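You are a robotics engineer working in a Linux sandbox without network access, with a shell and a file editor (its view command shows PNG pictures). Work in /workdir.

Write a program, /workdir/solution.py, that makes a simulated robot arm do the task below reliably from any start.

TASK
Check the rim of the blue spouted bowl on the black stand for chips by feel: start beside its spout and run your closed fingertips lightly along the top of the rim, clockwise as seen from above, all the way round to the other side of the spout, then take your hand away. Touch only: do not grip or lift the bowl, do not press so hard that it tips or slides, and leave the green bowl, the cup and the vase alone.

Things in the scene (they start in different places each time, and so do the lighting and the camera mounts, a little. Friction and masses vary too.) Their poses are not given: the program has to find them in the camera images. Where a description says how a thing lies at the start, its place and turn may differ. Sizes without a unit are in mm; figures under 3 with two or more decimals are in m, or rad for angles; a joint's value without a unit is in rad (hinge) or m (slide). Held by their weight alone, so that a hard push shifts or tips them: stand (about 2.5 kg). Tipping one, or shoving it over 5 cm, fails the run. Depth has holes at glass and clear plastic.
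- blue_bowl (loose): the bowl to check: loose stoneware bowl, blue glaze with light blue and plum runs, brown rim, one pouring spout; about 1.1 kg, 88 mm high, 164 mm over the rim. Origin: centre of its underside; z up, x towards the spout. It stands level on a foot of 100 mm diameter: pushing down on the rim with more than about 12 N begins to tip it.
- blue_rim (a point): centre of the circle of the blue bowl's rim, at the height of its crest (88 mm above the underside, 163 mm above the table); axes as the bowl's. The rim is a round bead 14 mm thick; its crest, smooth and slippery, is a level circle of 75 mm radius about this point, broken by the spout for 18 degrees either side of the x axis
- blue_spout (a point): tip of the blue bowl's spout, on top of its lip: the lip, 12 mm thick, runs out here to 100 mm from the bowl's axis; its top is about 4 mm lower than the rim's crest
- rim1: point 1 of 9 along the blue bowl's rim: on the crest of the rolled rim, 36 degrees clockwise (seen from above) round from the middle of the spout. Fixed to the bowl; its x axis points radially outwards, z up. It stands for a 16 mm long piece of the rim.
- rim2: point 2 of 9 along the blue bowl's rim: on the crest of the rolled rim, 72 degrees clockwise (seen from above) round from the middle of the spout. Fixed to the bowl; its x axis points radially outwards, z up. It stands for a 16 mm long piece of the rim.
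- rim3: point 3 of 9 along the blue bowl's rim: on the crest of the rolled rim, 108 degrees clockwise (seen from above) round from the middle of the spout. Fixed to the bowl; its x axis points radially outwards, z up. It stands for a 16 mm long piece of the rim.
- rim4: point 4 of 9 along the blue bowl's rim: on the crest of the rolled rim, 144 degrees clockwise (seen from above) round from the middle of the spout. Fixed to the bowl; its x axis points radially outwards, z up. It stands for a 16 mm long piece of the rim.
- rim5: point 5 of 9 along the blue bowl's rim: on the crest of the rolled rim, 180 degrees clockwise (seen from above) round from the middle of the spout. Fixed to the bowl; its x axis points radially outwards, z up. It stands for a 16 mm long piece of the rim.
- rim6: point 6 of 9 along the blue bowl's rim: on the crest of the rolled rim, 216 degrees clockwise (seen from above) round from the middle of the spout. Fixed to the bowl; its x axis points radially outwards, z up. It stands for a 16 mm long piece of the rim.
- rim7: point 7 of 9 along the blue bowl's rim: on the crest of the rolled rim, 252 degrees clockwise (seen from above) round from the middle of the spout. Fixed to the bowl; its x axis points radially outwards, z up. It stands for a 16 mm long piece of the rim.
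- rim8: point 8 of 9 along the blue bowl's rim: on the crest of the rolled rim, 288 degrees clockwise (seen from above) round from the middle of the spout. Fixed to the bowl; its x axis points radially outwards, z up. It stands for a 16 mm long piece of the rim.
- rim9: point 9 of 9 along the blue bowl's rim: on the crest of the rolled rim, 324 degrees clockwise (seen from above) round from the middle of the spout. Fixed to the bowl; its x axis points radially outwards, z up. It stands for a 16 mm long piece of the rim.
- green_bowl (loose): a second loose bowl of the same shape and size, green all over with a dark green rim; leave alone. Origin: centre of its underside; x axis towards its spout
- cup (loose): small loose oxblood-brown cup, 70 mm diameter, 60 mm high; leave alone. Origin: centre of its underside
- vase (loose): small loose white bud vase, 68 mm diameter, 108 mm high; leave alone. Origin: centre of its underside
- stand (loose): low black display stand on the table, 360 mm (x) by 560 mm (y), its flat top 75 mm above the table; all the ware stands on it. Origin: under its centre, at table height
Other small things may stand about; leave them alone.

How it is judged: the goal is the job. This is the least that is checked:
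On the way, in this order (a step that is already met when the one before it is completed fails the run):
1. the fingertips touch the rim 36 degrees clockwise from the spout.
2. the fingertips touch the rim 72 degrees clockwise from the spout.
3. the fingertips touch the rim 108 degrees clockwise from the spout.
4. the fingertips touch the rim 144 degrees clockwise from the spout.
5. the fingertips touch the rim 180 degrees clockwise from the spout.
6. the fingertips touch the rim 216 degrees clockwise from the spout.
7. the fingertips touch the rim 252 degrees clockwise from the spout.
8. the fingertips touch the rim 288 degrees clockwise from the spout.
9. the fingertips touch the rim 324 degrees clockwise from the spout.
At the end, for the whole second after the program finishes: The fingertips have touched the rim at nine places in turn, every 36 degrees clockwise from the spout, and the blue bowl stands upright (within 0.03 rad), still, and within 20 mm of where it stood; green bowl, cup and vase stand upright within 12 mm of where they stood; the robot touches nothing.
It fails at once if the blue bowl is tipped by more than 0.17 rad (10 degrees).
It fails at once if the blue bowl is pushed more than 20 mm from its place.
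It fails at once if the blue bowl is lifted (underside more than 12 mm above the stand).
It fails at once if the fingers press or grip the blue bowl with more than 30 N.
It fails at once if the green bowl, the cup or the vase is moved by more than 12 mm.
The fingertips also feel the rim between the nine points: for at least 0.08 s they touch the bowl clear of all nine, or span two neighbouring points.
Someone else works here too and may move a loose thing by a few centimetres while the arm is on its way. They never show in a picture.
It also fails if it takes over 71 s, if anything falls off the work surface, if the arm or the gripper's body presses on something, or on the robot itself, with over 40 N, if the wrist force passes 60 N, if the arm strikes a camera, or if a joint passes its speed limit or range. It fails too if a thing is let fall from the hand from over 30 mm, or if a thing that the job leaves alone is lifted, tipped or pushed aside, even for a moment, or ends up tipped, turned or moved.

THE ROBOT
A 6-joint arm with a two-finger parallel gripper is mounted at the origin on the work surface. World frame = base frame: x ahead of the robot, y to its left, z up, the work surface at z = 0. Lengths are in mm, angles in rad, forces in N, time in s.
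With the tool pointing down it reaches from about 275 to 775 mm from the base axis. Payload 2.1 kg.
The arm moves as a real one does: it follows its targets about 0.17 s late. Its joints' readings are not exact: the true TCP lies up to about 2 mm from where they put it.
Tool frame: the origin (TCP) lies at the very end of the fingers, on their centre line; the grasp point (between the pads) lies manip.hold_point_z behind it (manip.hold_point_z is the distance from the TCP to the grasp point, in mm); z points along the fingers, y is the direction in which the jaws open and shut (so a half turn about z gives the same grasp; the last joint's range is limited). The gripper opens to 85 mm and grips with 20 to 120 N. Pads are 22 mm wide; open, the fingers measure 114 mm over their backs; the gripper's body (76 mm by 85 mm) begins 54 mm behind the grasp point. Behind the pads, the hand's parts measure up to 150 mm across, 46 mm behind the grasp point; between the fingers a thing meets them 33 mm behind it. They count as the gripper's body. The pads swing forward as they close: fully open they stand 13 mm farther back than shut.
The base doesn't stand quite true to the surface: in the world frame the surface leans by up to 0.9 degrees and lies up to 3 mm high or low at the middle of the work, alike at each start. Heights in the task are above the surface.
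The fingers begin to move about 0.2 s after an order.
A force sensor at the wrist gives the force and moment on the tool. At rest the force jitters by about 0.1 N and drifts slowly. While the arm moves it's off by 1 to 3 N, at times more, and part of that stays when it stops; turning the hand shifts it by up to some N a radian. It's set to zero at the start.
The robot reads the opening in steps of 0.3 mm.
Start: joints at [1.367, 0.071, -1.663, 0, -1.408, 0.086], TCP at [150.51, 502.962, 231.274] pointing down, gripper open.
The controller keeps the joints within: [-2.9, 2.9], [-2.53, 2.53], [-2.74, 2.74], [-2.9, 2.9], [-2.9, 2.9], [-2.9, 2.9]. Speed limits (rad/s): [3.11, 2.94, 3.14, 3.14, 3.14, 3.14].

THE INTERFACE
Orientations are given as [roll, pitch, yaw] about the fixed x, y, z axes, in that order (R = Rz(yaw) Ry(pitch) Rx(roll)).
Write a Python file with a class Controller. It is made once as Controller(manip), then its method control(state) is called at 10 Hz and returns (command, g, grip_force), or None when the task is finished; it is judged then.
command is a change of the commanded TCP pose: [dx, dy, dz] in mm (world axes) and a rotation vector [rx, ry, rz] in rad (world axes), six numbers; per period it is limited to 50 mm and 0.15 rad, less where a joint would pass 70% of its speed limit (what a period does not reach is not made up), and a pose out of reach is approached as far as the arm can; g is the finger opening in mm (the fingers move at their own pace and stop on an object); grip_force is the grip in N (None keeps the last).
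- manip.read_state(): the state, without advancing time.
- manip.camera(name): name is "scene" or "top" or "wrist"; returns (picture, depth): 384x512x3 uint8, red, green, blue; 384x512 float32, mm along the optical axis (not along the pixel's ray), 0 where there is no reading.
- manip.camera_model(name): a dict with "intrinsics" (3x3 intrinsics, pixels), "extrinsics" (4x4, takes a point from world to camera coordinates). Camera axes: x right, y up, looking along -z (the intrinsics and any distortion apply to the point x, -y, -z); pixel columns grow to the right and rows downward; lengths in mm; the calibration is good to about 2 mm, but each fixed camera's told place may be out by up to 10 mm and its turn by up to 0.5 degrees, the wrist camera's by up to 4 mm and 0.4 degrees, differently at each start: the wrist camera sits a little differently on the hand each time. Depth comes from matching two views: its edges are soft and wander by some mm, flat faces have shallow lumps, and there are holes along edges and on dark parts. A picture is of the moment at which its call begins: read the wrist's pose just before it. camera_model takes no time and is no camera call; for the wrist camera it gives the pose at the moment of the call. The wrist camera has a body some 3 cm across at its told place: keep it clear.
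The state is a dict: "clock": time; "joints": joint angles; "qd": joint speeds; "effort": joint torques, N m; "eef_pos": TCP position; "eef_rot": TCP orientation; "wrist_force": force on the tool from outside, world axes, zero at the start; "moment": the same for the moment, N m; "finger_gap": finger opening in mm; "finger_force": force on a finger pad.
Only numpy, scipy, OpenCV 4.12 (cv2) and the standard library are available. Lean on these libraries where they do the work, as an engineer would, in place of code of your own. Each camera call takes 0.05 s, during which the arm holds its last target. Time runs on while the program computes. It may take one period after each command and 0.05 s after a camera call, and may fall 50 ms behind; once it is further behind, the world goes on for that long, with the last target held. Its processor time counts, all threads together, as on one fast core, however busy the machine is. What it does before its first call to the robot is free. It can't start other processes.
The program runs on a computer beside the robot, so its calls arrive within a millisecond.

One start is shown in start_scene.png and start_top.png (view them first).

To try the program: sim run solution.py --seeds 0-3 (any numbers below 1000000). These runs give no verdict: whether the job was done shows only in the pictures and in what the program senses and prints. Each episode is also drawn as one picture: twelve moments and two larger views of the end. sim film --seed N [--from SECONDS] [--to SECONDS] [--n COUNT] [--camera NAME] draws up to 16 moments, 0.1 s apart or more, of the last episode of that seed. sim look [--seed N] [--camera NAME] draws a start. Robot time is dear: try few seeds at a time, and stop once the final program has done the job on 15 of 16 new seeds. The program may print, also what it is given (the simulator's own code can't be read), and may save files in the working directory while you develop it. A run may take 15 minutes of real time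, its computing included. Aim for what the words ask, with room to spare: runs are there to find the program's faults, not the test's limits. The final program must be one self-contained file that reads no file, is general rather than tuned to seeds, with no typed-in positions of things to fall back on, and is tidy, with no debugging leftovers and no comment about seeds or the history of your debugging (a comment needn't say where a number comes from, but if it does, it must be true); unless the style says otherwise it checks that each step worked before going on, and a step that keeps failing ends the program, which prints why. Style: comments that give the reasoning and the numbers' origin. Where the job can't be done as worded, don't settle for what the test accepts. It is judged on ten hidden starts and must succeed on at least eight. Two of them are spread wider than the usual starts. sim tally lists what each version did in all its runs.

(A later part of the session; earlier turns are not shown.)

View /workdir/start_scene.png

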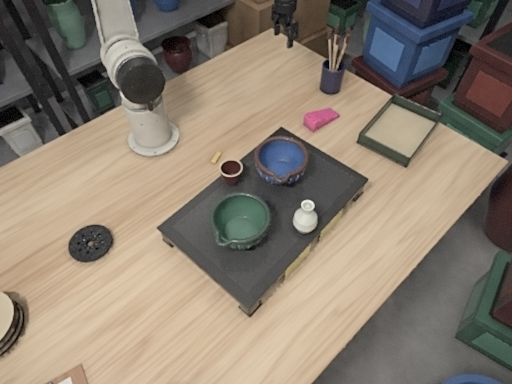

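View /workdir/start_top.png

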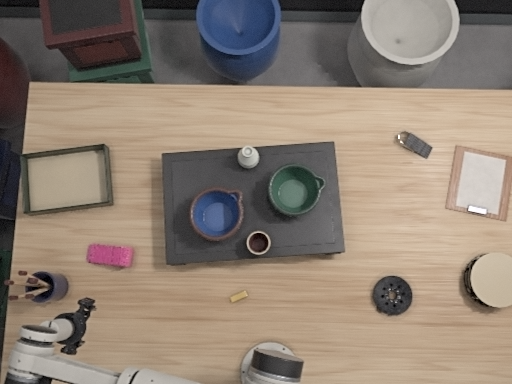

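```bash
cd /workdir; cat > dev/e1.py <<'E'
import numpy as np, pickle, os, cv2
from scipy.spatial.transform import Rotation as Rot
from scipy.optimize import least_squares
def cloud(m,D):
    K=m['intrinsics'];T=np.linalg.inv(m['extrinsics'])
    v,u=np.mgrid[:384,:512]
    P=np.stack([(u-K[0,2])/K[0,0]*D,-(v-K[1,2])/K[1,1]*D,-D],-1)
    return P@T[:3,:3].T+T[:3,3]
def down(y): return Rot.from_euler('xyz',[np.pi,0,y])
class Controller:
    def __init__(s,m):
        s.m=m; s.g=85; s.gen=s.run(); s.log=[]; s.views=[]; s.tag=''
    def control(s,st):
        s.st=st
        if not s.log: s.p=st['eef_pos'].copy(); s.yaw=st['eef_rot'][2]
        s.log.append(dict(st,cmd=s.p.copy(),tag=s.tag))
        try: c=next(s.gen)
        except StopIteration:
            i=0
            while os.path.exists(f'/workdir/dev/e{i}.pkl'): i+=1
            pickle.dump((s.log,s.views),open(f'/workdir/dev/e{i}.pkl','wb')); return None
        return c,s.g,20
    def step(s,p,yaw):
        c=np.r_[p-s.p,0,0,yaw-s.yaw]; s.p=np.array(p,float); s.yaw=yaw; return c
    def move(s,p,yaw,v=250):
        p0,y0=s.p.copy(),s.yaw;p=np.array(p,float)
        n=int(max(np.linalg.norm(p-p0)/v,abs(yaw-y0)/1.2,.3)*15)+1
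        for i in range(1,n+1):
            a=(1-np.cos(np.pi*i/n))/2
            yield s.step(p0+a*(p-p0),y0+a*(yaw-y0))
    def wait(s,n):
        for i in range(n): yield np.zeros(6)
    def look(s,n='wrist'):
        st=s.m.read_state();m=s.m.camera_model(n);im,D=s.m.camera(n);s.views.append((n,st,m,im,D));return im,D,cloud(m,D)
    def run(s):
        im,D,P=s.look('top')
        h=cv2.cvtColor(im,cv2.COLOR_RGB2HSV)
        b=(h[...,0]>100)&(h[...,0]<130)&(h[...,1]>80)&(D>0)&(P[...,2]>60)&(P[...,2]<190)&(P[...,0]<850)&(P[...,0]>280)
        c=np.median(P[b],0)[:2];print(c,b.sum())
        be=np.arctan2(c[1],c[0])
        yield from s.move(s.p+[0,0,90],s.yaw)
        cs=[]
        for dy in(np.pi/2,0,-np.pi/2):
            y=be+dy
            yield from s.move(np.r_[c+0*np.array([np.cos(y),np.sin(y)]),310],y)
            yield from s.wait(5)
            im,D,P=s.look()
            k=(D>0)&(P[...,2]>152)&(P[...,2]<180)&(np.linalg.norm(P[...,:2]-c,axis=-1)<110)
            Q=P[k];r=least_squares(lambda x:np.linalg.norm(Q[:,:2]-x,axis=1)-75,c,loss='cauchy',f_scale=6);cs.append(r.x);print(r.x,np.percentile(Q[:,2],[50,90]),s.st['eef_pos']-s.p)
        c=(cs[0]+cs[2])/2
        far=Q[np.linalg.norm(Q[:,:2]-cs[2],axis=1)>88];d=np.median(far[:,:2],0)-cs[2];sp=np.arctan2(d[1],d[0]);print('spout',sp)
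        s.g=0
        a=sp-np.radians(36)
        y=be+np.clip((a+np.pi-be+np.pi)%(2*np.pi)-np.pi,-2.6,2.6)
        xy=c+75*np.array([np.cos(a),np.sin(a)])
        yield from s.move(np.r_[xy,230],y); yield from s.wait(5); s.look()
        yield from s.move(np.r_[xy,185],y); yield from s.wait(5); s.look(); s.look('scene')
        yield from s.move(np.r_[xy,172],y); yield from s.wait(8)
        f0=s.st['wrist_force'].copy(); s.tag='down'
        while s.st['wrist_force'][2]-f0[2]<4 and s.p[2]>152: yield s.step(s.p-[0,0,.15],y)
        s.tag='hold'; yield from s.wait(8); s.look()
        s.tag='up'
        for i in range(20): yield s.step(s.p+[0,0,.1],y)
        yield from s.move(s.p+[0,0,8],y); yield from s.wait(5)
        s.tag='air'
        for i in range(250):
            a-=1.5/75
            yield s.step(np.r_[c+75*np.array([np.cos(a),np.sin(a)]),s.p[2]],y)
        yield from s.wait(10)
E
sim run dev/e1.py --seeds 1; cat > dev/v1.py <<'E'
import pickle,cv2,numpy as np,sys
sys.path.insert(0,'dev')
from e1 import cloud
np.set_printoptions(precision=2,suppress=True,linewidth=200)
log,V=pickle.load(open(f'dev/e{sys.argv[1]}.pkl','rb'))
V=[v for v in V if v[0]=='wrist']
A=[v[3][...,::-1] for v in V];B=[]
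for v in V:
    P=cloud(v[2],v[4]);im=cv2.applyColorMap(np.clip((P[...,2]-135)/40*255,0,255).astype('u1'),cv2.COLORMAP_TURBO);im[v[4]==0]=0;B.append(im)
cv2.imwrite('dev/a.png',np.vstack([np.hstack(A[:3]),np.hstack(B[:3]),np.hstack(A[3:6]),np.hstack(B[3:6])]))
for i,l in enumerate(log):
    if l['tag'] and (l['tag']!='air' or i%4==0): print(l['tag'],round(l['clock'],2),l['cmd'],l['eef_pos']-l['cmd'],l['wrist_force'],l['moment'],round(l['finger_force'],2),l['effort'])
E
python3 dev/v1.py 0
```

View /workdir/dev/a.png

```text
seed 1: ran (54.9 s)
  peaks (forces smoothed over 0.04 s; joint_speed as a share of its limit): {'wrist_N': 6.03, 'joint_speed': 0.38}
  printed:
    [ 584.27204712 -140.83371289] 1446
    [ 573.93196711 -151.267524  ] [157.9951185  159.66743365] [0.00717364 0.19649869 0.35001286]
    [ 577.65249433 -148.38542459] [157.78212189 159.51987977] [0.01975403 0.02041187 0.21969348]
    [ 579.87920877 -152.35833768] [157.76868292 159.41909535] [ 0.03805292 -0.02558319  0.20365298]
    spout 0.5337994905760184
seed 1 drawn, picture: /workdir/pics/film_7_1.png
1 run
down 15.35 [ 651.57 -158.89  171.85] [0.03 0.01 0.38] [0.08 1.67 0.23] [ 0.02  0.01 -0.03] 0.0 [ -1.78 -37.09  18.63  -0.49   0.52  -0.02]
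down 15.45 [ 651.57 -158.89  171.7 ] [0.05 0.   0.49] [-0.    1.34  0.1 ] [ 0.01  0.01 -0.03] 0.0 [ -1.67 -36.52  18.57  -0.41   0.41   0.08]
down 15.55 [ 651.57 -158.89  171.55] [0.04 0.   0.52] [-0.1   1.51  0.02] [ 0.02 -0.01 -0.03] 0.0 [ -1.66 -36.82  18.58  -0.37   0.43   0.  ]
down 15.65 [ 651.57 -158.89  171.4 ] [0.02 0.01 0.45] [-0.14  1.5  -0.18] [ 0.02  0.01 -0.02] 0.0 [ -1.67 -36.98  18.7   -0.43   0.3    0.09]
down 15.75 [ 651.57 -158.89  171.25] [0.01 0.   0.43] [-0.38  1.72 -0.27] [ 0.01  0.01 -0.03] 0.0 [ -1.69 -37.01  18.73  -0.34   0.43   0.01]
down 15.85 [ 651.57 -158.89  171.1 ] [0.02 0.01 0.43] [-0.15  1.68  0.2 ] [ 0.01 -0.01 -0.03] 0.0 [ -1.62 -36.98  18.63  -0.41   0.45  -0.01]
down 15.95 [ 651.57 -158.89  170.95] [0.02 0.01 0.44] [-0.33  1.44 -0.02] [ 0.01 -0.   -0.02] 0.0 [ -1.66 -36.89  18.55  -0.41   0.55  -0.01]
down 16.05 [ 651.57 -158.89  170.8 ] [0.02 0.01 0.44] [-0.38  1.55 -0.07] [ 0.01 -0.   -0.02] 0.0 [ -1.58 -36.97  18.58  -0.33   0.52  -0.03]
down 16.15 [ 651.57 -158.89  170.65] [0.02 0.01 0.44] [-0.17  1.55  0.05] [ 0.01  0.   -0.03] 0.0 [ -1.72 -36.85  18.67  -0.26   0.47   0.06]
down 16.25 [ 651.57 -158.89  170.5 ] [0.02 0.01 0.43] [-0.44  1.43 -0.06] [ 0.01  0.01 -0.02] 0.0 [ -1.64 -36.83  18.63  -0.32   0.53  -0.01]
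down 16.35 [ 651.57 -158.89  170.35] [0.03 0.   0.45] [-0.51  1.35  0.04] [ 0.01  0.   -0.02] 0.0 [ -1.61 -36.97  18.61  -0.36   0.51  -0.03]
down 16.45 [ 651.57 -158.89  170.2 ] [0.02 0.01 0.44] [-0.26  1.41  0.05] [ 0.01  0.   -0.03] 0.0 [ -1.59 -36.95  18.62  -0.32   0.46  -0.  ]
down 16.55 [ 651.57 -158.89  170.05] [0.02 0.01 0.44] [-0.72  1.62 -0.06] [ 0.01  0.   -0.02] 0.0 [ -1.62 -36.96  18.54  -0.18   0.39  -0.08]
down 16.65 [ 651.57 -158.89  169.9 ] [0.02 0.01 0.44] [-0.33  1.49  0.19] [ 0.01  0.   -0.02] 0.0 [ -1.6  -36.97  18.7   -0.12   0.38  -0.03]
down 16.75 [ 651.57 -158.89  169.75] [0.02 0.01 0.44] [-0.72  1.55  0.49] [ 0.01  0.01 -0.03] 0.0 [ -1.68 -37.02  18.65  -0.17   0.51  -0.1 ]
down 16.85 [ 651.57 -158.89  169.6 ] [0.03 0.01 0.45] [-0.55  1.45  0.14] [ 0.01  0.01 -0.03] 0.0 [ -1.55 -36.98  18.61  -0.2    0.43  -0.03]
down 16.95 [ 651.57 -158.89  169.45] [0.02 0.01 0.43] [-0.72  1.2   0.32] [ 0.01  0.01 -0.03] 0.0 [ -1.69 -37.    18.6   -0.17   0.5    0.05]
down 17.05 [ 651.57 -158.89  169.3 ] [ 0.02 -0.    0.43] [-0.46  1.36  0.35] [ 0.01  0.01 -0.03] 0.0 [ -1.58 -36.92  18.62  -0.09   0.47  -0.08]
down 17.15 [ 651.57 -158.89  169.15] [0.02 0.01 0.44] [-0.23  1.58  0.14] [ 0.02  0.01 -0.02] 0.0 [ -1.49 -36.98  18.67  -0.11   0.44  -0.04]
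down 17.25 [ 651.57 -158.89  169.  ] [0.02 0.   0.45] [-0.38  1.53  0.1 ] [ 0.02  0.01 -0.02] 0.0 [ -1.56 -36.97  18.68  -0.01   0.54  -0.  ]
down 17.35 [ 651.57 -158.89  168.85] [0.03 0.04 0.44] [-0.41  1.48 -0.22] [ 0.01  0.   -0.03] 0.0 [ -1.52 -36.96  18.62  -0.19   0.46  -0.07]
down 17.45 [ 651.57 -158.89  168.7 ] [0.03 0.05 0.44] [-0.45  1.69  0.45] [ 0.    0.01 -0.03] 0.0 [ -1.58 -36.98  18.54  -0.14   0.5   -0.09]
down 17.55 [ 651.57 -158.89  168.55] [0.02 0.05 0.42] [-0.34  1.5   0.06] [ 0.    0.   -0.03] 0.0 [ -1.52 -37.    18.56  -0.19   0.44  -0.09]
down 17.65 [ 651.57 -158.89  168.4 ] [0.03 0.04 0.44] [-0.47  1.36  0.09] [ 0.01 -0.01 -0.02] 0.0 [ -1.54 -36.83  18.58  -0.22   0.42  -0.06]
down 17.75 [ 651.57 -158.89  168.25] [0.03 0.05 0.44] [-0.14  1.4   0.4 ] [ 0.    0.01 -0.02] 0.0 [ -1.54 -36.96  18.5   -0.29   0.43  -0.12]
down 17.85 [ 651.57 -158.89  168.1 ] [0.03 0.05 0.43] [-0.1   1.72  0.34] [ 0.01  0.   -0.03] 0.0 [ -1.48 -36.95  18.59  -0.28   0.47  -0.05]
down 17.95 [ 651.57 -158.89  167.95] [0.03 0.05 0.43] [-0.37  1.77  0.23] [ 0.02  0.   -0.03] 0.0 [ -1.5  -37.05  18.56  -0.31   0.54   0.02]
down 18.05 [ 651.57 -158.89  167.8 ] [0.02 0.05 0.43] [-0.31  1.74  0.33] [ 0.01  0.01 -0.02] 0.0 [ -1.46 -36.92  18.63  -0.25   0.45  -0.13]
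down 18.15 [ 651.57 -158.89  167.65] [0.03 0.04 0.44] [-0.29  1.6   0.06] [ 0.02  0.01 -0.03] 0.0 [ -1.45 -36.97  18.63  -0.27   0.49  -0.1 ]
down 18.25 [ 651.57 -158.89  167.5 ] [0.03 0.05 0.43] [-0.09  1.33  0.49] [ 0.01 -0.   -0.03] 0.0 [ -1.46 -36.97  18.58  -0.31   0.47  -0.02]
down 18.35 [ 651.57 -158.89  167.35] [0.03 0.05 0.43] [-0.05  1.41  0.37] [ 0.01  0.02 -0.01] 0.0 [ -1.39 -36.98  18.5   -0.46   0.48  -0.01]
down 18.45 [ 651.57 -158.89  167.2 ] [0.03 0.04 0.44] [-0.68  1.64  0.38] [ 0.01  0.01 -0.02] 0.0 [ -1.45 -36.88  18.58  -0.44   0.42  -0.12]
down 18.55 [ 651.57 -158.89  167.05] [0.03 0.04 0.43] [-0.46  1.53  0.38] [ 0.02  0.01 -0.02] 0.0 [ -1.46 -36.92  18.59  -0.37   0.47  -0.15]
down 18.65 [ 651.57 -158.89  166.9 ] [0.03 0.05 0.44] [-0.34  1.53  0.24] [ 0.01  0.01 -0.02] 0.0 [ -1.49 -37.    18.65  -0.55   0.5   -0.12]
down 18.75 [ 651.57 -158.89  166.75] [0.03 0.05 0.44] [-0.22  1.22  0.47] [ 0.01  0.01 -0.02] 0.0 [ -1.31 -36.99  18.59  -0.47   0.47  -0.14]
down 18.85 [ 651.57 -158.89  166.6 ] [0.03 0.05 0.44] [0.09 1.55 0.42] [ 0.    0.   -0.03] 0.0 [ -1.38 -37.04  18.56  -0.48   0.4   -0.09]
down 18.95 [ 651.57 -158.89  166.45] [0.03 0.05 0.43] [0.05 1.31 0.01] [ 0.01  0.01 -0.03] 0.0 [ -1.46 -37.05  18.56  -0.56   0.41  -0.12]
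down 19.05 [ 651.57 -158.89  166.3 ] [0.03 0.04 0.44] [-0.08  1.46  0.13] [ 0.01  0.   -0.02] 0.0 [ -1.38 -36.99  18.57  -0.47   0.43  -0.08]
down 19.15 [ 651.57 -158.89  166.15] [0.03 0.05 0.44] [-0.17  0.9  -0.02] [ 0.01  0.01 -0.02] 0.0 [ -1.37 -36.91  18.5   -0.57   0.49  -0.09]
down 19.25 [ 651.57 -158.89  166.  ] [0.03 0.05 0.44] [-0.01  0.87  0.69] [ 0.01  0.01 -0.02] 0.0 [ -1.31 -36.97  18.59  -0.5    0.41  -0.01]
down 19.35 [ 651.57 -158.89  165.85] [0.02 0.05 0.43] [-0.12  1.3   0.13] [ 0.01  0.   -0.03] 0.0 [ -1.24 -36.93  18.56  -0.56   0.54  -0.17]
down 19.45 [ 651.57 -158.89  165.7 ] [0.03 0.05 0.43] [0.03 0.7  0.34] [ 0.    0.   -0.03] 0.0 [ -1.37 -36.94  18.6   -0.63   0.41  -0.11]
down 19.55 [ 651.57 -158.89  165.55] [0.02 0.04 0.43] [-0.01  1.18  0.09] [ 0.02  0.   -0.01] 0.0 [ -1.32 -37.02  18.56  -0.53   0.51  -0.18]
down 19.65 [ 651.57 -158.89  165.4 ] [0.03 0.04 0.43] [-0.01  1.04  0.2 ] [ 0.01  0.   -0.02] 0.0 [ -1.33 -36.96  18.52  -0.62   0.47  -0.22]
down 19.75 [ 651.57 -158.89  165.25] [0.03 0.05 0.44] [-0.23  0.87  0.19] [ 0.    0.   -0.01] 0.0 [ -1.31 -36.99  18.62  -0.7    0.51  -0.07]
down 19.85 [ 651.57 -158.89  165.1 ] [0.03 0.05 0.44] [-0.2   0.97  0.18] [ 0.01 -0.   -0.01] 0.0 [ -1.28 -37.04  18.52  -0.71   0.47  -0.11]
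down 19.95 [ 651.57 -158.89  164.95] [0.03 0.05 0.44] [-0.2   1.06  0.16] [ 0.    0.01 -0.03] 0.0 [ -1.31 -37.04  18.59  -0.69   0.5   -0.05]
down 20.05 [ 651.57 -158.89  164.8 ] [0.02 0.04 0.42] [-0.37  1.06  0.09] [ 0.01  0.01 -0.01] 0.0 [ -1.24 -36.96  18.62  -0.73   0.36  -0.1 ]
down 20.15 [ 651.57 -158.89  164.65] [0.03 0.05 0.44] [-0.41  0.91 -0.  ] [ 0.01  0.   -0.02] 0.0 [ -1.29 -37.07  18.6   -0.81   0.35  -0.07]
down 20.25 [ 651.57 -158.89  164.5 ] [0.02 0.04 0.43] [-0.02  0.96  0.09] [ 0.02 -0.01 -0.01] 0.0 [ -1.25 -37.06  18.61  -0.8    0.51  -0.02]
down 20.35 [ 651.57 -158.89  164.35] [0.03 0.05 0.44] [-0.04  0.9  -0.05] [ 0.01 -0.01 -0.02] 0.0 [ -1.21 -37.02  18.62  -0.8    0.49  -0.12]
down 20.45 [ 651.57 -158.89  164.2 ] [0.03 0.05 0.44] [ 0.08  1.21 -0.33] [ 0.01  0.01 -0.02] 0.0 [ -1.16 -37.12  18.57  -0.74   0.42  -0.13]
down 20.55 [ 651.57 -158.89  164.05] [0.02 0.04 0.43] [-0.13  0.94 -0.1 ] [-0.   -0.01 -0.01] 0.0 [ -1.3  -37.03  18.54  -0.81   0.53  -0.09]
down 20.65 [ 651.57 -158.89  163.9 ] [0.03 0.04 0.43] [-0.11  0.93 -0.14] [ 0.01  0.   -0.02] 0.0 [ -1.29 -37.05  18.59  -0.81   0.43  -0.06]
down 20.75 [ 651.57 -158.89  163.75] [0.02 0.05 0.43] [-0.15  0.76  0.  ] [ 0.01  0.01 -0.01] 0.0 [ -1.27 -37.03  18.55  -0.82   0.59  -0.16]
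down 20.85 [ 651.57 -158.89  163.6 ] [0.03 0.05 0.43] [-0.28  0.78  0.09] [ 0.01  0.   -0.01] 0.0 [ -1.17 -37.1   18.61  -0.89   0.6   -0.19]
down 20.95 [ 651.57 -158.89  163.45] [0.02 0.04 0.43] [-0.23  0.58 -0.04] [ 0.   -0.01 -0.02] 0.0 [ -1.25 -37.11  18.62  -0.9    0.53  -0.07]
down 21.05 [ 651.57 -158.89  163.3 ] [0.03 0.04 0.43] [-0.1   0.86  0.18] [ 0.01  0.   -0.01] 0.0 [ -1.14 -36.97  18.58  -0.85   0.59  -0.03]
down 21.15 [ 651.57 -158.89  163.15] [0.03 0.05 0.43] [-0.09  0.8  -0.24] [ 0.   -0.   -0.01] 0.0 [ -1.17 -37.08  18.52  -0.99   0.54  -0.03]
down 21.25 [ 651.57 -158.89  163.  ] [0.03 0.05 0.43] [ 0.2   0.79 -0.05] [ 0.   -0.01 -0.01] 0.0 [ -1.17 -37.02  18.63  -0.97   0.55  -0.07]
down 21.35 [ 651.57 -158.89  162.85] [0.03 0.04 0.43] [-0.18  1.04  0.05] [ 0.01  0.   -0.01] 0.0 [ -1.13 -37.    18.55  -1.08   0.6   -0.02]
down 21.45 [ 651.57 -158.89  162.7 ] [0.03 0.05 0.43] [-0.09  0.92  0.23] [ 0.   -0.   -0.02] 0.0 [ -1.12 -37.    18.5   -1.01   0.56   0.01]
down 21.55 [ 651.57 -158.89  162.55] [0.03 0.05 0.43] [-0.1   1.3   0.33] [ 0.    0.01 -0.02] 0.0 [ -1.2  -36.99  18.51  -0.96   0.46   0.02]
down 21.65 [ 651.57 -158.89  162.4 ] [0.03 0.05 0.44] [-0.07  1.19  0.23] [ 0.   -0.   -0.01] 0.0 [ -1.14 -37.06  18.55  -1.12   0.45  -0.07]
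down 21.75 [ 651.57 -158.89  162.25] [0.03 0.05 0.44] [-0.01  1.01  0.31] [ 0.    0.01 -0.02] 0.0 [ -1.1  -37.06  18.55  -1.09   0.48  -0.02]
down 21.85 [ 651.57 -158.89  162.1 ] [0.03 0.05 0.44] [0.04 1.04 0.35] [ 0.01  0.01 -0.02] 0.0 [ -1.11 -37.01  18.53  -1.09   0.56   0.02]
down 21.95 [ 651.57 -158.89  161.95] [0.03 0.05 0.43] [0.05 1.1  0.1 ] [ 0.01 -0.   -0.02] 0.0 [ -1.14 -37.02  18.53  -1.08   0.54  -0.04]
down 22.05 [ 651.57 -158.89  161.8 ] [0.03 0.05 0.44] [0.13 0.82 0.11] [ 0.    0.01 -0.02] 0.0 [ -1.   -37.04  18.58  -1.19   0.46   0.  ]
down 22.15 [ 651.57 -158.89  161.65] [0.02 0.05 0.43] [-0.15  1.15  0.28] [ 0.    0.01 -0.02] 0.0 [ -1.17 -37.01  18.68  -1.16   0.45  -0.04]
down 22.25 [ 651.57 -158.89  161.5 ] [0.02 0.04 0.43] [0.15 1.21 0.17] [ 0.01  0.01 -0.01] 0.0 [ -1.04 -37.    18.48  -1.22   0.51  -0.04]
down 22.35 [ 651.57 -158.89  161.35] [0.03 0.05 0.43] [-0.03  0.94  0.51] [ 0.01  0.   -0.01] 0.0 [ -0.99 -37.08  18.58  -1.08   0.53  -0.  ]
down 22.45 [ 651.57 -158.89  161.2 ] [0.02 0.04 0.44] [0.   1.07 0.09] [-0.    0.01 -0.02] 0.0 [ -0.99 -37.05  18.5   -1.2    0.45   0.03]
down 22.55 [ 651.57 -158.89  161.05] [0.03 0.04 0.43] [-0.13  1.14  0.29] [ 0.02  0.   -0.03] 0.0 [ -1.06 -37.12  18.56  -1.13   0.46  -0.01]
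down 22.65 [ 651.57 -158.89  160.9 ] [0.03 0.05 0.44] [-0.34  1.03  0.25] [ 0.    0.01 -0.03] 0.0 [ -1.08 -37.06  18.56  -1.23   0.46  -0.02]
down 22.75 [ 651.57 -158.89  160.75] [0.02 0.05 0.43] [-0.03  1.21  0.32] [ 0.    0.   -0.02] 0.0 [ -1.01 -36.93  18.57  -1.25   0.52  -0.02]
down 22.85 [ 651.57 -158.89  160.6 ] [0.03 0.05 0.43] [0.13 1.11 0.16] [ 0.01  0.01 -0.02] 0.0 [ -1.04 -37.02  18.48  -1.23   0.37  -0.1 ]
down 22.95 [ 651.57 -158.89  160.45] [0.03 0.04 0.44] [0.16 1.56 0.65] [ 0.01  0.   -0.03] 0.0 [ -1.09 -37.14  18.49  -1.29   0.6    0.03]
down 23.05 [ 651.57 -158.89  160.3 ] [0.03 0.04 0.43] [-0.13  1.67  0.2 ] [ 0.01  0.01 -0.03] 0.0 [ -1.03 -37.12  18.43  -1.31   0.42   0.01]
down 23.15 [ 651.57 -158.89  160.15] [0.02 0.05 0.43] [-0.39  1.4   0.6 ] [ 0.01  0.01 -0.03] 0.0 [ -0.93 -37.08  18.42  -1.29   0.45   0.01]
down 23.25 [ 651.57 -158.89  160.  ] [0.03 0.04 0.44] [-0.1   1.28  0.55] [ 0.01  0.01 -0.02] 0.0 [ -0.96 -37.08  18.45  -1.34   0.45   0.  ]
down 23.35 [ 651.57 -158.89  159.85] [0.02 0.04 0.44] [-0.23  1.37  0.57] [ 0.01  0.   -0.02] 0.0 [ -0.92 -36.93  18.52  -1.46   0.51   0.06]
down 23.45 [ 651.57 -158.89  159.7 ] [0.03 0.05 0.44] [-0.04  1.71  0.57] [ 0.01  0.01 -0.03] 0.03 [ -0.93 -37.13  18.58  -1.43   0.53  -0.03]
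down 23.55 [ 651.57 -158.89  159.55] [0.04 0.04 0.52] [-0.14  1.66  1.77] [ 0.03  0.06 -0.03] 0.53 [ -0.84 -36.48  18.11  -1.3    0.63   0.03]
down 23.65 [ 651.57 -158.89  159.4 ] [0.05 0.05 0.63] [-0.9   1.59  2.63] [ 0.04  0.13 -0.03] 1.11 [ -0.97 -35.76  17.67  -1.45   0.63  -0.01]
down 23.75 [ 651.57 -158.89  159.25] [0.07 0.03 0.75] [-0.95  2.17  3.96] [ 0.13  0.19 -0.03] 1.77 [ -0.89 -34.95  17.27  -1.39   0.84   0.08]
hold 23.85 [ 651.57 -158.89  159.25] [0.08 0.02 0.71] [-1.25  1.97  5.45] [ 0.14  0.28 -0.03] 2.47 [ -0.92 -34.1   16.77  -1.37   0.96   0.  ]
hold 23.95 [ 651.57 -158.89  159.25] [0.09 0.02 0.69] [-1.43  2.58  6.1 ] [ 0.15  0.31 -0.03] 2.82 [ -0.87 -33.75  16.49  -1.38   1.02   0.05]
hold 24.05 [ 651.57 -158.89  159.25] [0.09 0.01 0.68] [-1.63  2.42  6.06] [ 0.19  0.32 -0.03] 2.84 [ -0.87 -33.61  16.49  -1.35   1.07   0.03]
hold 24.15 [ 651.57 -158.89  159.25] [0.1  0.01 0.69] [-1.4   2.41  5.96] [ 0.2   0.31 -0.03] 2.85 [ -0.99 -33.69  16.61  -1.35   0.98   0.1 ]
hold 24.25 [ 651.57 -158.89  159.25] [0.09 0.01 0.68] [-1.47  2.52  6.2 ] [ 0.2   0.31 -0.03] 2.86 [ -0.95 -33.65  16.39  -1.39   1.02   0.03]
hold 24.35 [ 651.57 -158.89  159.25] [0.1  0.01 0.69] [-1.57  2.42  6.56] [ 0.19  0.33 -0.03] 2.86 [ -0.88 -33.71  16.43  -1.31   1.01   0.03]
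hold 24.45 [ 651.57 -158.89  159.25] [0.1  0.   0.69] [-1.59  2.52  6.23] [ 0.19  0.32 -0.03] 2.86 [ -0.93 -33.72  16.44  -1.35   1.08   0.02]
hold 24.55 [ 651.57 -158.89  159.25] [0.09 0.02 0.68] [-1.34  2.57  5.94] [ 0.2   0.32 -0.03] 2.86 [ -0.93 -33.64  16.45  -1.36   0.99   0.01]
up 24.7 [ 651.57 -158.89  159.35] [0.1  0.01 0.58] [-1.56  2.56  6.18] [ 0.19  0.31 -0.03] 2.86 [ -0.92 -33.85  16.62  -1.39   1.    -0.  ]
up 24.8 [ 651.57 -158.89  159.45] [0.1  0.01 0.49] [-1.55  2.61  5.98] [ 0.2   0.32 -0.03] 2.86 [ -0.9  -34.06  16.87  -1.39   0.94   0.1 ]
up 24.9 [ 651.57 -158.89  159.55] [0.1  0.01 0.38] [-1.66  2.68  5.82] [ 0.19  0.32 -0.03] 2.86 [ -0.99 -34.29  17.24  -1.39   0.72   0.03]
up 25.0 [ 651.57 -158.89  159.65] [0.1 0.  0.3] [-1.44  2.34  6.16] [ 0.2   0.31 -0.01] 2.86 [ -0.94 -34.6   17.56  -1.27   0.74   0.03]
up 25.1 [ 651.57 -158.89  159.75] [0.09 0.01 0.18] [-1.55  2.46  6.03] [ 0.2   0.31 -0.03] 2.86 [ -0.94 -34.87  17.89  -1.27   0.54   0.01]
up 25.2 [ 651.57 -158.89  159.85] [0.09 0.02 0.08] [-1.48  2.45  6.04] [ 0.2   0.32 -0.03] 2.86 [ -0.93 -35.13  18.3   -1.34   0.37   0.05]
up 25.3 [ 651.57 -158.89  159.95] [ 0.1   0.01 -0.01] [-1.55  2.51  6.08] [ 0.19  0.33 -0.03] 2.86 [ -0.89 -35.59  18.74  -1.31   0.32  -0.  ]
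up 25.4 [ 651.57 -158.89  160.05] [ 0.09  0.01 -0.12] [-1.46  2.5   6.2 ] [ 0.19  0.32 -0.03] 2.86 [ -0.88 -35.75  19.05  -1.31   0.16   0.11]
up 25.5 [ 651.57 -158.89  160.15] [ 0.1   0.01 -0.21] [-1.57  2.3   6.  ] [ 0.2   0.31 -0.02] 2.86 [ -0.95 -36.05  19.46  -1.31   0.03   0.05]
up 25.6 [ 651.57 -158.89  160.25] [ 0.08  0.01 -0.31] [-1.11  2.6   6.25] [ 0.19  0.23 -0.03] 2.86 [ -0.95 -36.33  19.84  -1.38   0.06  -0.02]
up 25.7 [ 651.57 -158.89  160.35] [ 0.07  0.02 -0.42] [-0.71  2.33  6.06] [ 0.19  0.19 -0.03] 2.86 [ -0.92 -36.73  20.23  -1.37  -0.14  -0.  ]
up 25.8 [ 651.57 -158.89  160.45] [ 0.06  0.01 -0.5 ] [-0.45  2.42  6.09] [ 0.18  0.13 -0.02] 2.85 [ -0.98 -36.97  20.64  -1.41  -0.3    0.  ]
up 25.9 [ 651.57 -158.89  160.55] [ 0.05  0.02 -0.61] [-0.19  2.42  6.21] [ 0.17  0.07 -0.03] 2.84 [ -0.84 -37.19  20.97  -1.4   -0.41   0.05]
up 26.0 [ 651.57 -158.89  160.65] [ 0.04  0.02 -0.7 ] [0.05 2.37 5.88] [ 0.15  0.01 -0.03] 2.74 [ -0.83 -37.55  21.2   -1.28  -0.42   0.02]
up 26.1 [ 651.57 -158.89  160.75] [ 0.02  0.02 -0.78] [0.33 2.16 4.9 ] [ 0.13 -0.04 -0.02] 2.31 [ -0.83 -37.99  21.7   -1.46  -0.54   0.08]
up 26.2 [ 651.57 -158.89  160.85] [-0.02  0.03 -0.79] [1.03 2.02 1.93] [ 0.07 -0.17 -0.03] 0.85 [ -0.9  -39.12  22.42  -1.36  -0.85   0.02]
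up 26.3 [ 651.57 -158.89  160.95] [-0.26  0.07 -0.84] [0.27 1.41 0.52] [ 0.01 -0.02 -0.02] 0.13 [ -0.92 -40.42  23.57  -1.35  -0.5    0.05]
up 26.4 [ 651.57 -158.89  161.05] [-0.29  0.07 -0.78] [0.28 1.55 0.07] [ 0.01  0.   -0.03] 0.0 [ -0.86 -41.84  23.85  -1.29  -0.51   0.09]
up 26.5 [ 651.57 -158.89  161.15] [-0.19  0.06 -0.66] [ 0.07  1.54 -0.13] [ 0.02  0.01 -0.02] 0.0 [ -0.86 -43.55  23.67  -1.26  -0.53   0.1 ]
up 26.6 [ 651.57 -158.89  161.25] [-0.15  0.04 -0.61] [0.1  1.5  0.06] [ 0.    0.01 -0.02] 0.0 [ -0.98 -45.24  23.72  -1.28  -0.59   0.04]
up 26.7 [ 651.57 -158.89  162.01] [-0.13  0.04 -1.15] [-0.08  1.37  0.04] [ 0.   -0.01 -0.04] 0.0 [ -0.88 -45.55  24.06  -1.29  -0.5    0.15]
up 26.8 [ 651.57 -158.89  164.01] [-0.11  0.04 -2.41] [-0.36  0.94  0.32] [ 0.01  0.   -0.03] 0.0 [ -0.91 -45.84  24.39  -1.34  -0.49   0.09]
up 26.9 [ 651.57 -158.89  166.49] [-0.08  0.03 -3.32] [-0.25  1.75  0.79] [ 0.01  0.   -0.03] 0.0 [ -0.82 -45.63  24.31  -1.33  -0.54   0.09]
up 27.0 [ 651.57 -158.89  168.49] [ 0.01  0.01 -3.07] [0.08 1.42 0.23] [ 0.01 -0.01 -0.03] 0.0 [ -0.84 -44.91  23.81  -1.25  -0.48   0.03]
up 27.1 [ 651.57 -158.89  169.25] [ 0.1   0.01 -1.66] [-0.21  1.08 -0.03] [ 0.01 -0.01 -0.01] 0.0 [ -0.9  -43.88  23.27  -1.24  -0.46   0.06]
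up 27.2 [ 651.57 -158.89  169.25] [ 0.13  0.   -0.32] [0.07 1.12 0.08] [ 0.01 -0.   -0.02] 0.0 [ -0.86 -43.66  23.28  -1.35  -0.47   0.08]
up 27.3 [ 651.57 -158.89  169.25] [0.06 0.01 0.08] [ 0.02  1.28 -0.32] [ 0.01 -0.01 -0.02] 0.0 [ -0.82 -44.44  23.72  -1.18  -0.45   0.1 ]
up 27.4 [ 651.57 -158.89  169.25] [0.01 0.01 0.12] [ 0.18  1.37 -0.32] [ 0.   -0.   -0.03] 0.0 [ -0.88 -44.34  23.85  -1.18  -0.56   0.06]
up 27.5 [ 651.57 -158.89  169.25] [-0.    0.01  0.15] [-0.24  1.3  -0.32] [ 0.   -0.01 -0.02] 0.0 [ -0.8  -44.4   23.89  -1.14  -0.5    0.04]
up 27.6 [ 651.57 -158.89  169.25] [0.   0.02 0.17] [ 0.08  1.22 -0.37] [ 0.01 -0.01 -0.02] 0.0 [ -0.81 -44.49  23.82  -1.18  -0.5    0.06]
air 28.0 [ 650.77 -164.84  169.25] [0.54 2.31 1.  ] [0.01 1.27 0.11] [ 0.01  0.01 -0.02] 0.0 [ -2.11 -36.    23.69  -1.16  -0.42  -0.09]
air 28.4 [ 649.49 -170.7   169.25] [0.57 2.27 0.27] [ 0.42  1.1  -0.24] [ 0.01  0.   -0.03] 0.0 [ -2.21 -37.16  23.87  -1.13  -0.5   -0.07]
air 28.8 [ 647.75 -176.44  169.25] [0.81 2.21 0.23] [0.14 1.77 0.11] [ 0.01 -0.   -0.02] 0.0 [ -2.23 -38.83  22.26  -1.18  -0.38  -0.14]
air 29.2 [ 645.55 -182.02  169.25] [ 0.8   2.18 -0.18] [ 0.06  1.78 -0.15] [ 0.02 -0.01 -0.02] 0.0 [ -2.21 -45.43  18.71  -0.98   0.35  -0.15]
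air 29.6 [ 642.92 -187.41  169.25] [1.04 2.09 0.2 ] [0.68 1.61 0.14] [ 0.01  0.   -0.03] 0.0 [ -2.14 -44.79  18.54  -0.93   0.48  -0.11]
air 30.0 [ 639.86 -192.57  169.25] [1.23 1.99 0.21] [ 0.45  1.7  -0.35] [ 0.01  0.   -0.02] 0.0 [ -2.2  -44.74  18.55  -0.88   0.46  -0.13]
air 30.4 [ 636.41 -197.47  169.25] [1.39 1.89 0.2 ] [ 0.39  2.28 -0.29] [ 0.02  0.01 -0.03] 0.0 [ -2.19 -44.56  18.49  -0.88   0.52  -0.15]
air 30.8 [ 632.57 -202.08  169.25] [1.54 1.78 0.21] [0.07 1.34 0.56] [ 0.   -0.   -0.03] 0.0 [ -2.18 -44.34  18.59  -0.7    0.51  -0.23]
air 31.2 [ 628.37 -206.37  169.25] [1.68 1.65 0.22] [0.13 2.09 0.22] [ 0.01 -0.   -0.03] 0.0 [ -2.27 -44.05  18.44  -0.84   0.57   0.01]
air 31.6 [ 623.85 -210.31  169.25] [1.8  1.51 0.21] [-0.33  1.36 -0.26] [ 0.    0.01 -0.02] 0.0 [ -2.23 -43.89  18.52  -0.78   0.53  -0.1 ]
air 32.0 [ 619.02 -213.87  169.25] [1.92 1.36 0.21] [-0.17  1.51  0.06] [ 0.01 -0.   -0.03] 0.0 [ -2.28 -43.51  18.47  -0.63   0.51  -0.06]
air 32.4 [ 613.93 -217.04  169.25] [2.01 1.21 0.21] [ 0.01  1.55 -0.4 ] [ 0.02 -0.01 -0.03] 0.0 [ -2.19 -43.07  18.5   -0.68   0.46  -0.21]
air 32.8 [ 608.6  -219.79  169.25] [2.11 1.05 0.21] [-0.22  1.88  0.36] [ 0.01  0.   -0.03] 0.0 [ -2.16 -42.7   18.44  -0.65   0.42  -0.15]
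air 33.2 [ 603.06 -222.1   169.25] [2.18 0.87 0.22] [0.01 1.16 0.3 ] [ 0.02  0.01 -0.02] 0.0 [ -2.14 -42.13  18.49  -0.64   0.51  -0.17]
air 33.6 [ 597.36 -223.97  169.25] [2.24 0.7  0.22] [-0.51  1.53 -0.14] [ 0.01 -0.   -0.02] 0.0 [ -2.17 -41.8   18.32  -0.41   0.51  -0.07]
air 34.0 [ 591.53 -225.37  169.25] [2.29 0.51 0.22] [0.21 0.68 0.11] [ 0.    0.   -0.02] 0.0 [ -2.12 -41.16  18.39  -0.53   0.55  -0.18]
air 34.4 [ 585.61 -226.31  169.25] [2.32 0.34 0.22] [-0.15  1.14 -0.51] [ 0.    0.   -0.02] 0.0 [ -2.15 -40.63  18.34  -0.47   0.48  -0.15]
air 34.8 [ 579.63 -226.76  169.25] [2.34 0.15 0.22] [0.01 0.77 0.13] [ 0.01  0.   -0.02] 0.0 [ -2.15 -40.1   18.23  -0.41   0.52  -0.07]
air 35.2 [ 573.63 -226.74  169.25] [ 2.34 -0.03  0.21] [-0.07  1.15  0.12] [ 0.01  0.   -0.03] 0.0 [ -2.1  -39.45  18.32  -0.36   0.46  -0.08]
air 35.6 [ 567.65 -226.24  169.25] [ 2.33 -0.22  0.21] [-0.14  1.05  0.38] [ 0.   -0.   -0.02] 0.0 [ -2.14 -38.88  18.32  -0.25   0.46  -0.11]
air 36.0 [ 561.73 -225.26  169.25] [ 2.3  -0.4   0.21] [-0.31  1.17  0.49] [ 0.01 -0.   -0.02] 0.0 [ -2.06 -38.24  18.25  -0.28   0.44  -0.12]
air 36.4 [ 555.91 -223.81  169.25] [ 2.27 -0.58  0.22] [0.11 0.87 0.33] [ 0.01 -0.   -0.03] 0.0 [ -2.14 -37.55  18.17  -0.19   0.4   -0.09]
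air 36.8 [ 550.22 -221.91  169.25] [ 2.2  -0.78  0.22] [-0.39  1.2  -0.57] [ 0.01 -0.01 -0.02] 0.0 [ -1.79 -36.89  18.25  -0.23   0.42  -0.06]
air 37.2 [ 544.71 -219.55  169.25] [ 1.98 -1.31  0.21] [ 0.42  1.4  -0.32] [ 0.   -0.   -0.02] 0.0 [  2.26 -36.26  18.14  -0.02   0.52   0.08]
air 37.6 [ 539.4  -216.76  169.25] [ 2.05 -1.11  0.22] [0.33 1.81 0.19] [ 0.01 -0.01 -0.02] 0.0 [  1.84 -35.56  18.2   -0.21   0.49   0.19]
air 38.0 [ 534.33 -213.56  169.25] [ 1.97 -1.22  0.22] [-0.    1.67 -0.15] [ 0.   -0.01 -0.02] 0.0 [  1.97 -34.85  18.18  -0.3    0.55   0.18]
air 38.4 [ 529.53 -209.95  169.25] [ 1.87 -1.37  0.22] [ 0.3   0.94 -0.09] [ 0.   -0.01 -0.01] 0.0 [  1.93 -34.26  18.14  -0.39   0.49   0.23]
air 38.8 [ 525.03 -205.98  169.25] [ 1.74 -1.51  0.2 ] [0.6  1.21 0.72] [ 0.01  0.   -0.03] 0.0 [  1.99 -33.68  18.18  -0.45   0.55   0.22]
air 39.2 [ 520.87 -201.66  169.25] [ 1.61 -1.64  0.2 ] [-0.44  1.65  0.2 ] [ 0.    0.   -0.03] 0.0 [  2.01 -32.99  18.07  -0.62   0.52   0.07]
air 39.6 [ 517.07 -197.03  169.25] [ 1.47 -1.75  0.21] [0.01 1.14 0.12] [ 0.01 -0.   -0.03] 0.0 [  1.98 -32.36  18.07  -0.72   0.46   0.17]
air 40.0 [ 513.64 -192.1   169.25] [ 1.32 -1.87  0.2 ] [-0.3   1.21 -0.47] [ 0.   -0.   -0.02] 0.0 [  1.92 -31.83  18.07  -0.85   0.39   0.1 ]
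air 40.4 [ 510.63 -186.92  169.25] [ 1.16 -1.97  0.21] [-0.16  1.16  0.47] [ 0.01 -0.   -0.03] 0.0 [  1.95 -31.32  18.13  -0.95   0.54   0.08]
air 40.8 [ 508.03 -181.51  169.25] [ 0.99 -2.05  0.2 ] [0.11 1.58 0.04] [ 0.01 -0.   -0.03] 0.0 [  1.96 -30.71  18.11  -0.99   0.5    0.08]
air 41.2 [ 505.88 -175.91  169.25] [ 0.82 -2.12  0.2 ] [0.37 1.15 0.33] [ 0.01  0.   -0.01] 0.0 [  2.01 -30.24  18.17  -1.13   0.56   0.08]
air 41.6 [ 504.18 -170.16  169.25] [ 0.65 -2.18  0.2 ] [0.14 1.25 0.17] [ 0.01  0.01 -0.02] 0.0 [  2.02 -29.91  18.1   -1.16   0.44   0.11]
air 42.0 [ 502.95 -164.29  169.25] [ 0.47 -2.21  0.2 ] [-0.01  1.56  0.49] [ 0.01  0.01 -0.03] 0.0 [  2.   -29.56  18.15  -1.27   0.45   0.04]
air 42.4 [ 502.19 -158.34  169.25] [ 0.28 -2.25  0.2 ] [-0.3   1.    0.42] [ 0.01  0.01 -0.02] 0.0 [  1.93 -29.18  18.14  -1.38   0.47   0.18]
air 42.8 [ 501.91 -152.34  169.25] [ 0.1  -2.3   0.21] [ 0.04  0.57 -0.27] [ 0.    0.   -0.02] 0.0 [  2.02 -28.98  18.16  -1.39   0.39   0.05]
air 43.2 [ 502.1  -146.35  169.25] [-0.09 -2.29  0.22] [-0.21  1.75 -0.09] [ 0.01 -0.   -0.04] 0.0 [  1.89 -28.79  18.17  -1.31   0.49   0.11]
air 43.6 [ 502.78 -140.39  169.25] [-0.28 -2.28  0.21] [-0.02  1.11 -0.12] [ 0.01 -0.   -0.02] 0.0 [  2.03 -28.63  18.28  -1.36   0.5    0.17]
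air 44.0 [ 503.93 -134.5   169.25] [-0.46 -2.24  0.21] [-0.4   0.92  0.45] [ 0.01  0.02 -0.02] 0.0 [  1.92 -28.56  18.14  -1.23   0.4    0.15]
air 44.4 [ 505.55 -128.72  169.25] [-0.66 -2.2   0.21] [-0.49  1.64  0.15] [ 0.01  0.   -0.03] 0.0 [  1.98 -27.71  18.73  -1.21   0.47   0.12]
air 44.8 [ 507.62 -123.1   169.25] [-1.07 -2.1   0.32] [0.27 1.09 0.09] [ 0.01  0.   -0.01] 0.0 [  1.95 -20.17  23.49  -1.1    0.41   0.16]
air 45.2 [ 510.14 -117.65  169.25] [-0.92 -2.07  0.21] [-0.28  1.63  0.29] [ 0.01  0.   -0.03] 0.0 [  2.01 -21.2   23.36  -1.1   -0.04   0.1 ]
air 45.6 [ 513.08 -112.42  169.25] [-1.06 -1.99  0.2 ] [0.25 0.76 0.03] [ 0.   -0.   -0.02] 0.0 [  1.97 -21.18  23.41  -1.04  -0.47   0.16]
air 46.0 [ 516.43 -107.45  169.25] [-1.29 -1.88  0.2 ] [-0.34  1.06  0.28] [ 0.    0.01 -0.01] 0.0 [  2.01 -21.41  23.46  -1.    -0.57   0.07]
air 46.4 [ 520.17 -102.76  169.25] [-1.45 -1.76  0.21] [-0.33  1.67 -0.03] [ 0.01  0.01 -0.01] 0.0 [  1.97 -21.73  23.49  -1.02  -0.53   0.21]
air 46.8 [524.27 -98.38 169.25] [-1.58 -1.64  0.21] [0.32 0.9  0.13] [ 0.01 -0.01 -0.01] 0.0 [  1.91 -22.02  23.5   -0.91  -0.5    0.11]
air 47.2 [528.71 -94.35 169.25] [-1.71 -1.51  0.21] [-0.64  1.15  0.11] [ 0.01 -0.   -0.01] 0.0 [  1.83 -22.37  23.45  -0.77  -0.52   0.17]
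air 47.6 [533.46 -90.68 169.25] [-1.84 -1.37  0.2 ] [0.01 1.05 0.54] [ 0.   -0.   -0.02] 0.0 [  1.87 -22.79  23.48  -0.77  -0.5    0.15]
air 48.0 [538.48 -87.4  169.25] [-1.94 -1.21  0.21] [0.21 1.25 0.99] [ 0.01  0.01 -0.02] 0.0 [  1.93 -23.26  23.49  -0.84  -0.56   0.2 ]
air 48.4 [543.75 -84.54 169.25] [-2.03 -1.05  0.21] [0.25 1.77 0.3 ] [-0.    0.01 -0.02] 0.0 [  1.94 -23.83  23.53  -0.63  -0.47  -0.03]
air 48.8 [549.23 -82.1  169.25] [-2.1  -0.88  0.22] [ 0.25  1.32 -0.14] [ 0.01  0.01 -0.01] 0.0 [  1.99 -24.33  23.53  -0.63  -0.48   0.11]
air 49.2 [554.89 -80.12 169.25] [-2.17 -0.7   0.21] [-0.29  0.82  0.22] [ 0.02  0.   -0.02] 0.0 [  1.9  -24.95  23.52  -0.63  -0.51   0.11]
air 49.6 [560.69 -78.59 169.25] [-2.22 -0.53  0.21] [-0.6   1.59 -0.08] [ 0.02  0.01 -0.02] 0.0 [  1.87 -25.47  23.5   -0.6   -0.44   0.14]
air 50.0 [566.6  -77.52 169.25] [-2.26 -0.35  0.21] [-0.13  1.5   0.36] [ 0.01  0.01 -0.02] 0.0 [  1.85 -26.07  23.65  -0.52  -0.39   0.2 ]
air 50.4 [572.57 -76.94 169.25] [-2.29 -0.17  0.2 ] [-0.22  1.22  1.18] [ 0.01  0.   -0.02] 0.0 [  1.91 -26.66  23.48  -0.45  -0.45   0.17]
air 50.8 [578.57 -76.83 169.25] [-2.29  0.02  0.21] [0.06 1.24 0.52] [ 0.    0.   -0.02] 0.0 [  1.77 -27.38  23.57  -0.46  -0.46   0.12]
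air 51.2 [584.55 -77.2  169.25] [-2.29  0.22  0.2 ] [ 0.09  2.17 -0.09] [ 0.01 -0.01 -0.03] 0.0 [  1.59 -27.98  23.7   -0.4   -0.41   0.09]
air 51.6 [590.49 -78.05 169.25] [-2.21  0.74  0.2 ] [-0.61  1.47  0.2 ] [ 0.01  0.   -0.02] 0.0 [ -1.95 -28.64  23.61  -0.29  -0.6   -0.14]
air 52.0 [596.34 -79.37 169.25] [-2.22  0.65  0.2 ] [-0.39  1.19  0.19] [ 0.01  0.01 -0.02] 0.0 [ -2.12 -29.35  23.65  -0.21  -0.45  -0.18]
air 52.4 [602.07 -81.16 169.25] [-2.18  0.75  0.21] [0.24 1.53 0.3 ] [ 0.01  0.01 -0.02] 0.0 [ -2.26 -30.01  23.59  -0.24  -0.5   -0.09]
air 52.8 [604.87 -82.22 169.25] [-0.24  0.08  0.04] [-0.33  1.7   0.45] [ 0.01  0.   -0.02] 0.0 [ -1.93 -32.99  23.03  -0.16  -0.58  -0.06]
air 53.2 [604.87 -82.22 169.25] [0.02 0.03 0.27] [-0.56  1.66  0.29] [ 0.01  0.01 -0.02] 0.0 [ -2.   -30.94  23.58  -0.07  -0.48  -0.11]
air 53.6 [604.87 -82.22 169.25] [0.03 0.03 0.26] [-0.28  1.55 -0.  ] [ 0.01  0.01 -0.02] 0.0 [ -2.17 -30.63  23.59  -0.06  -0.52   0.  ]
```

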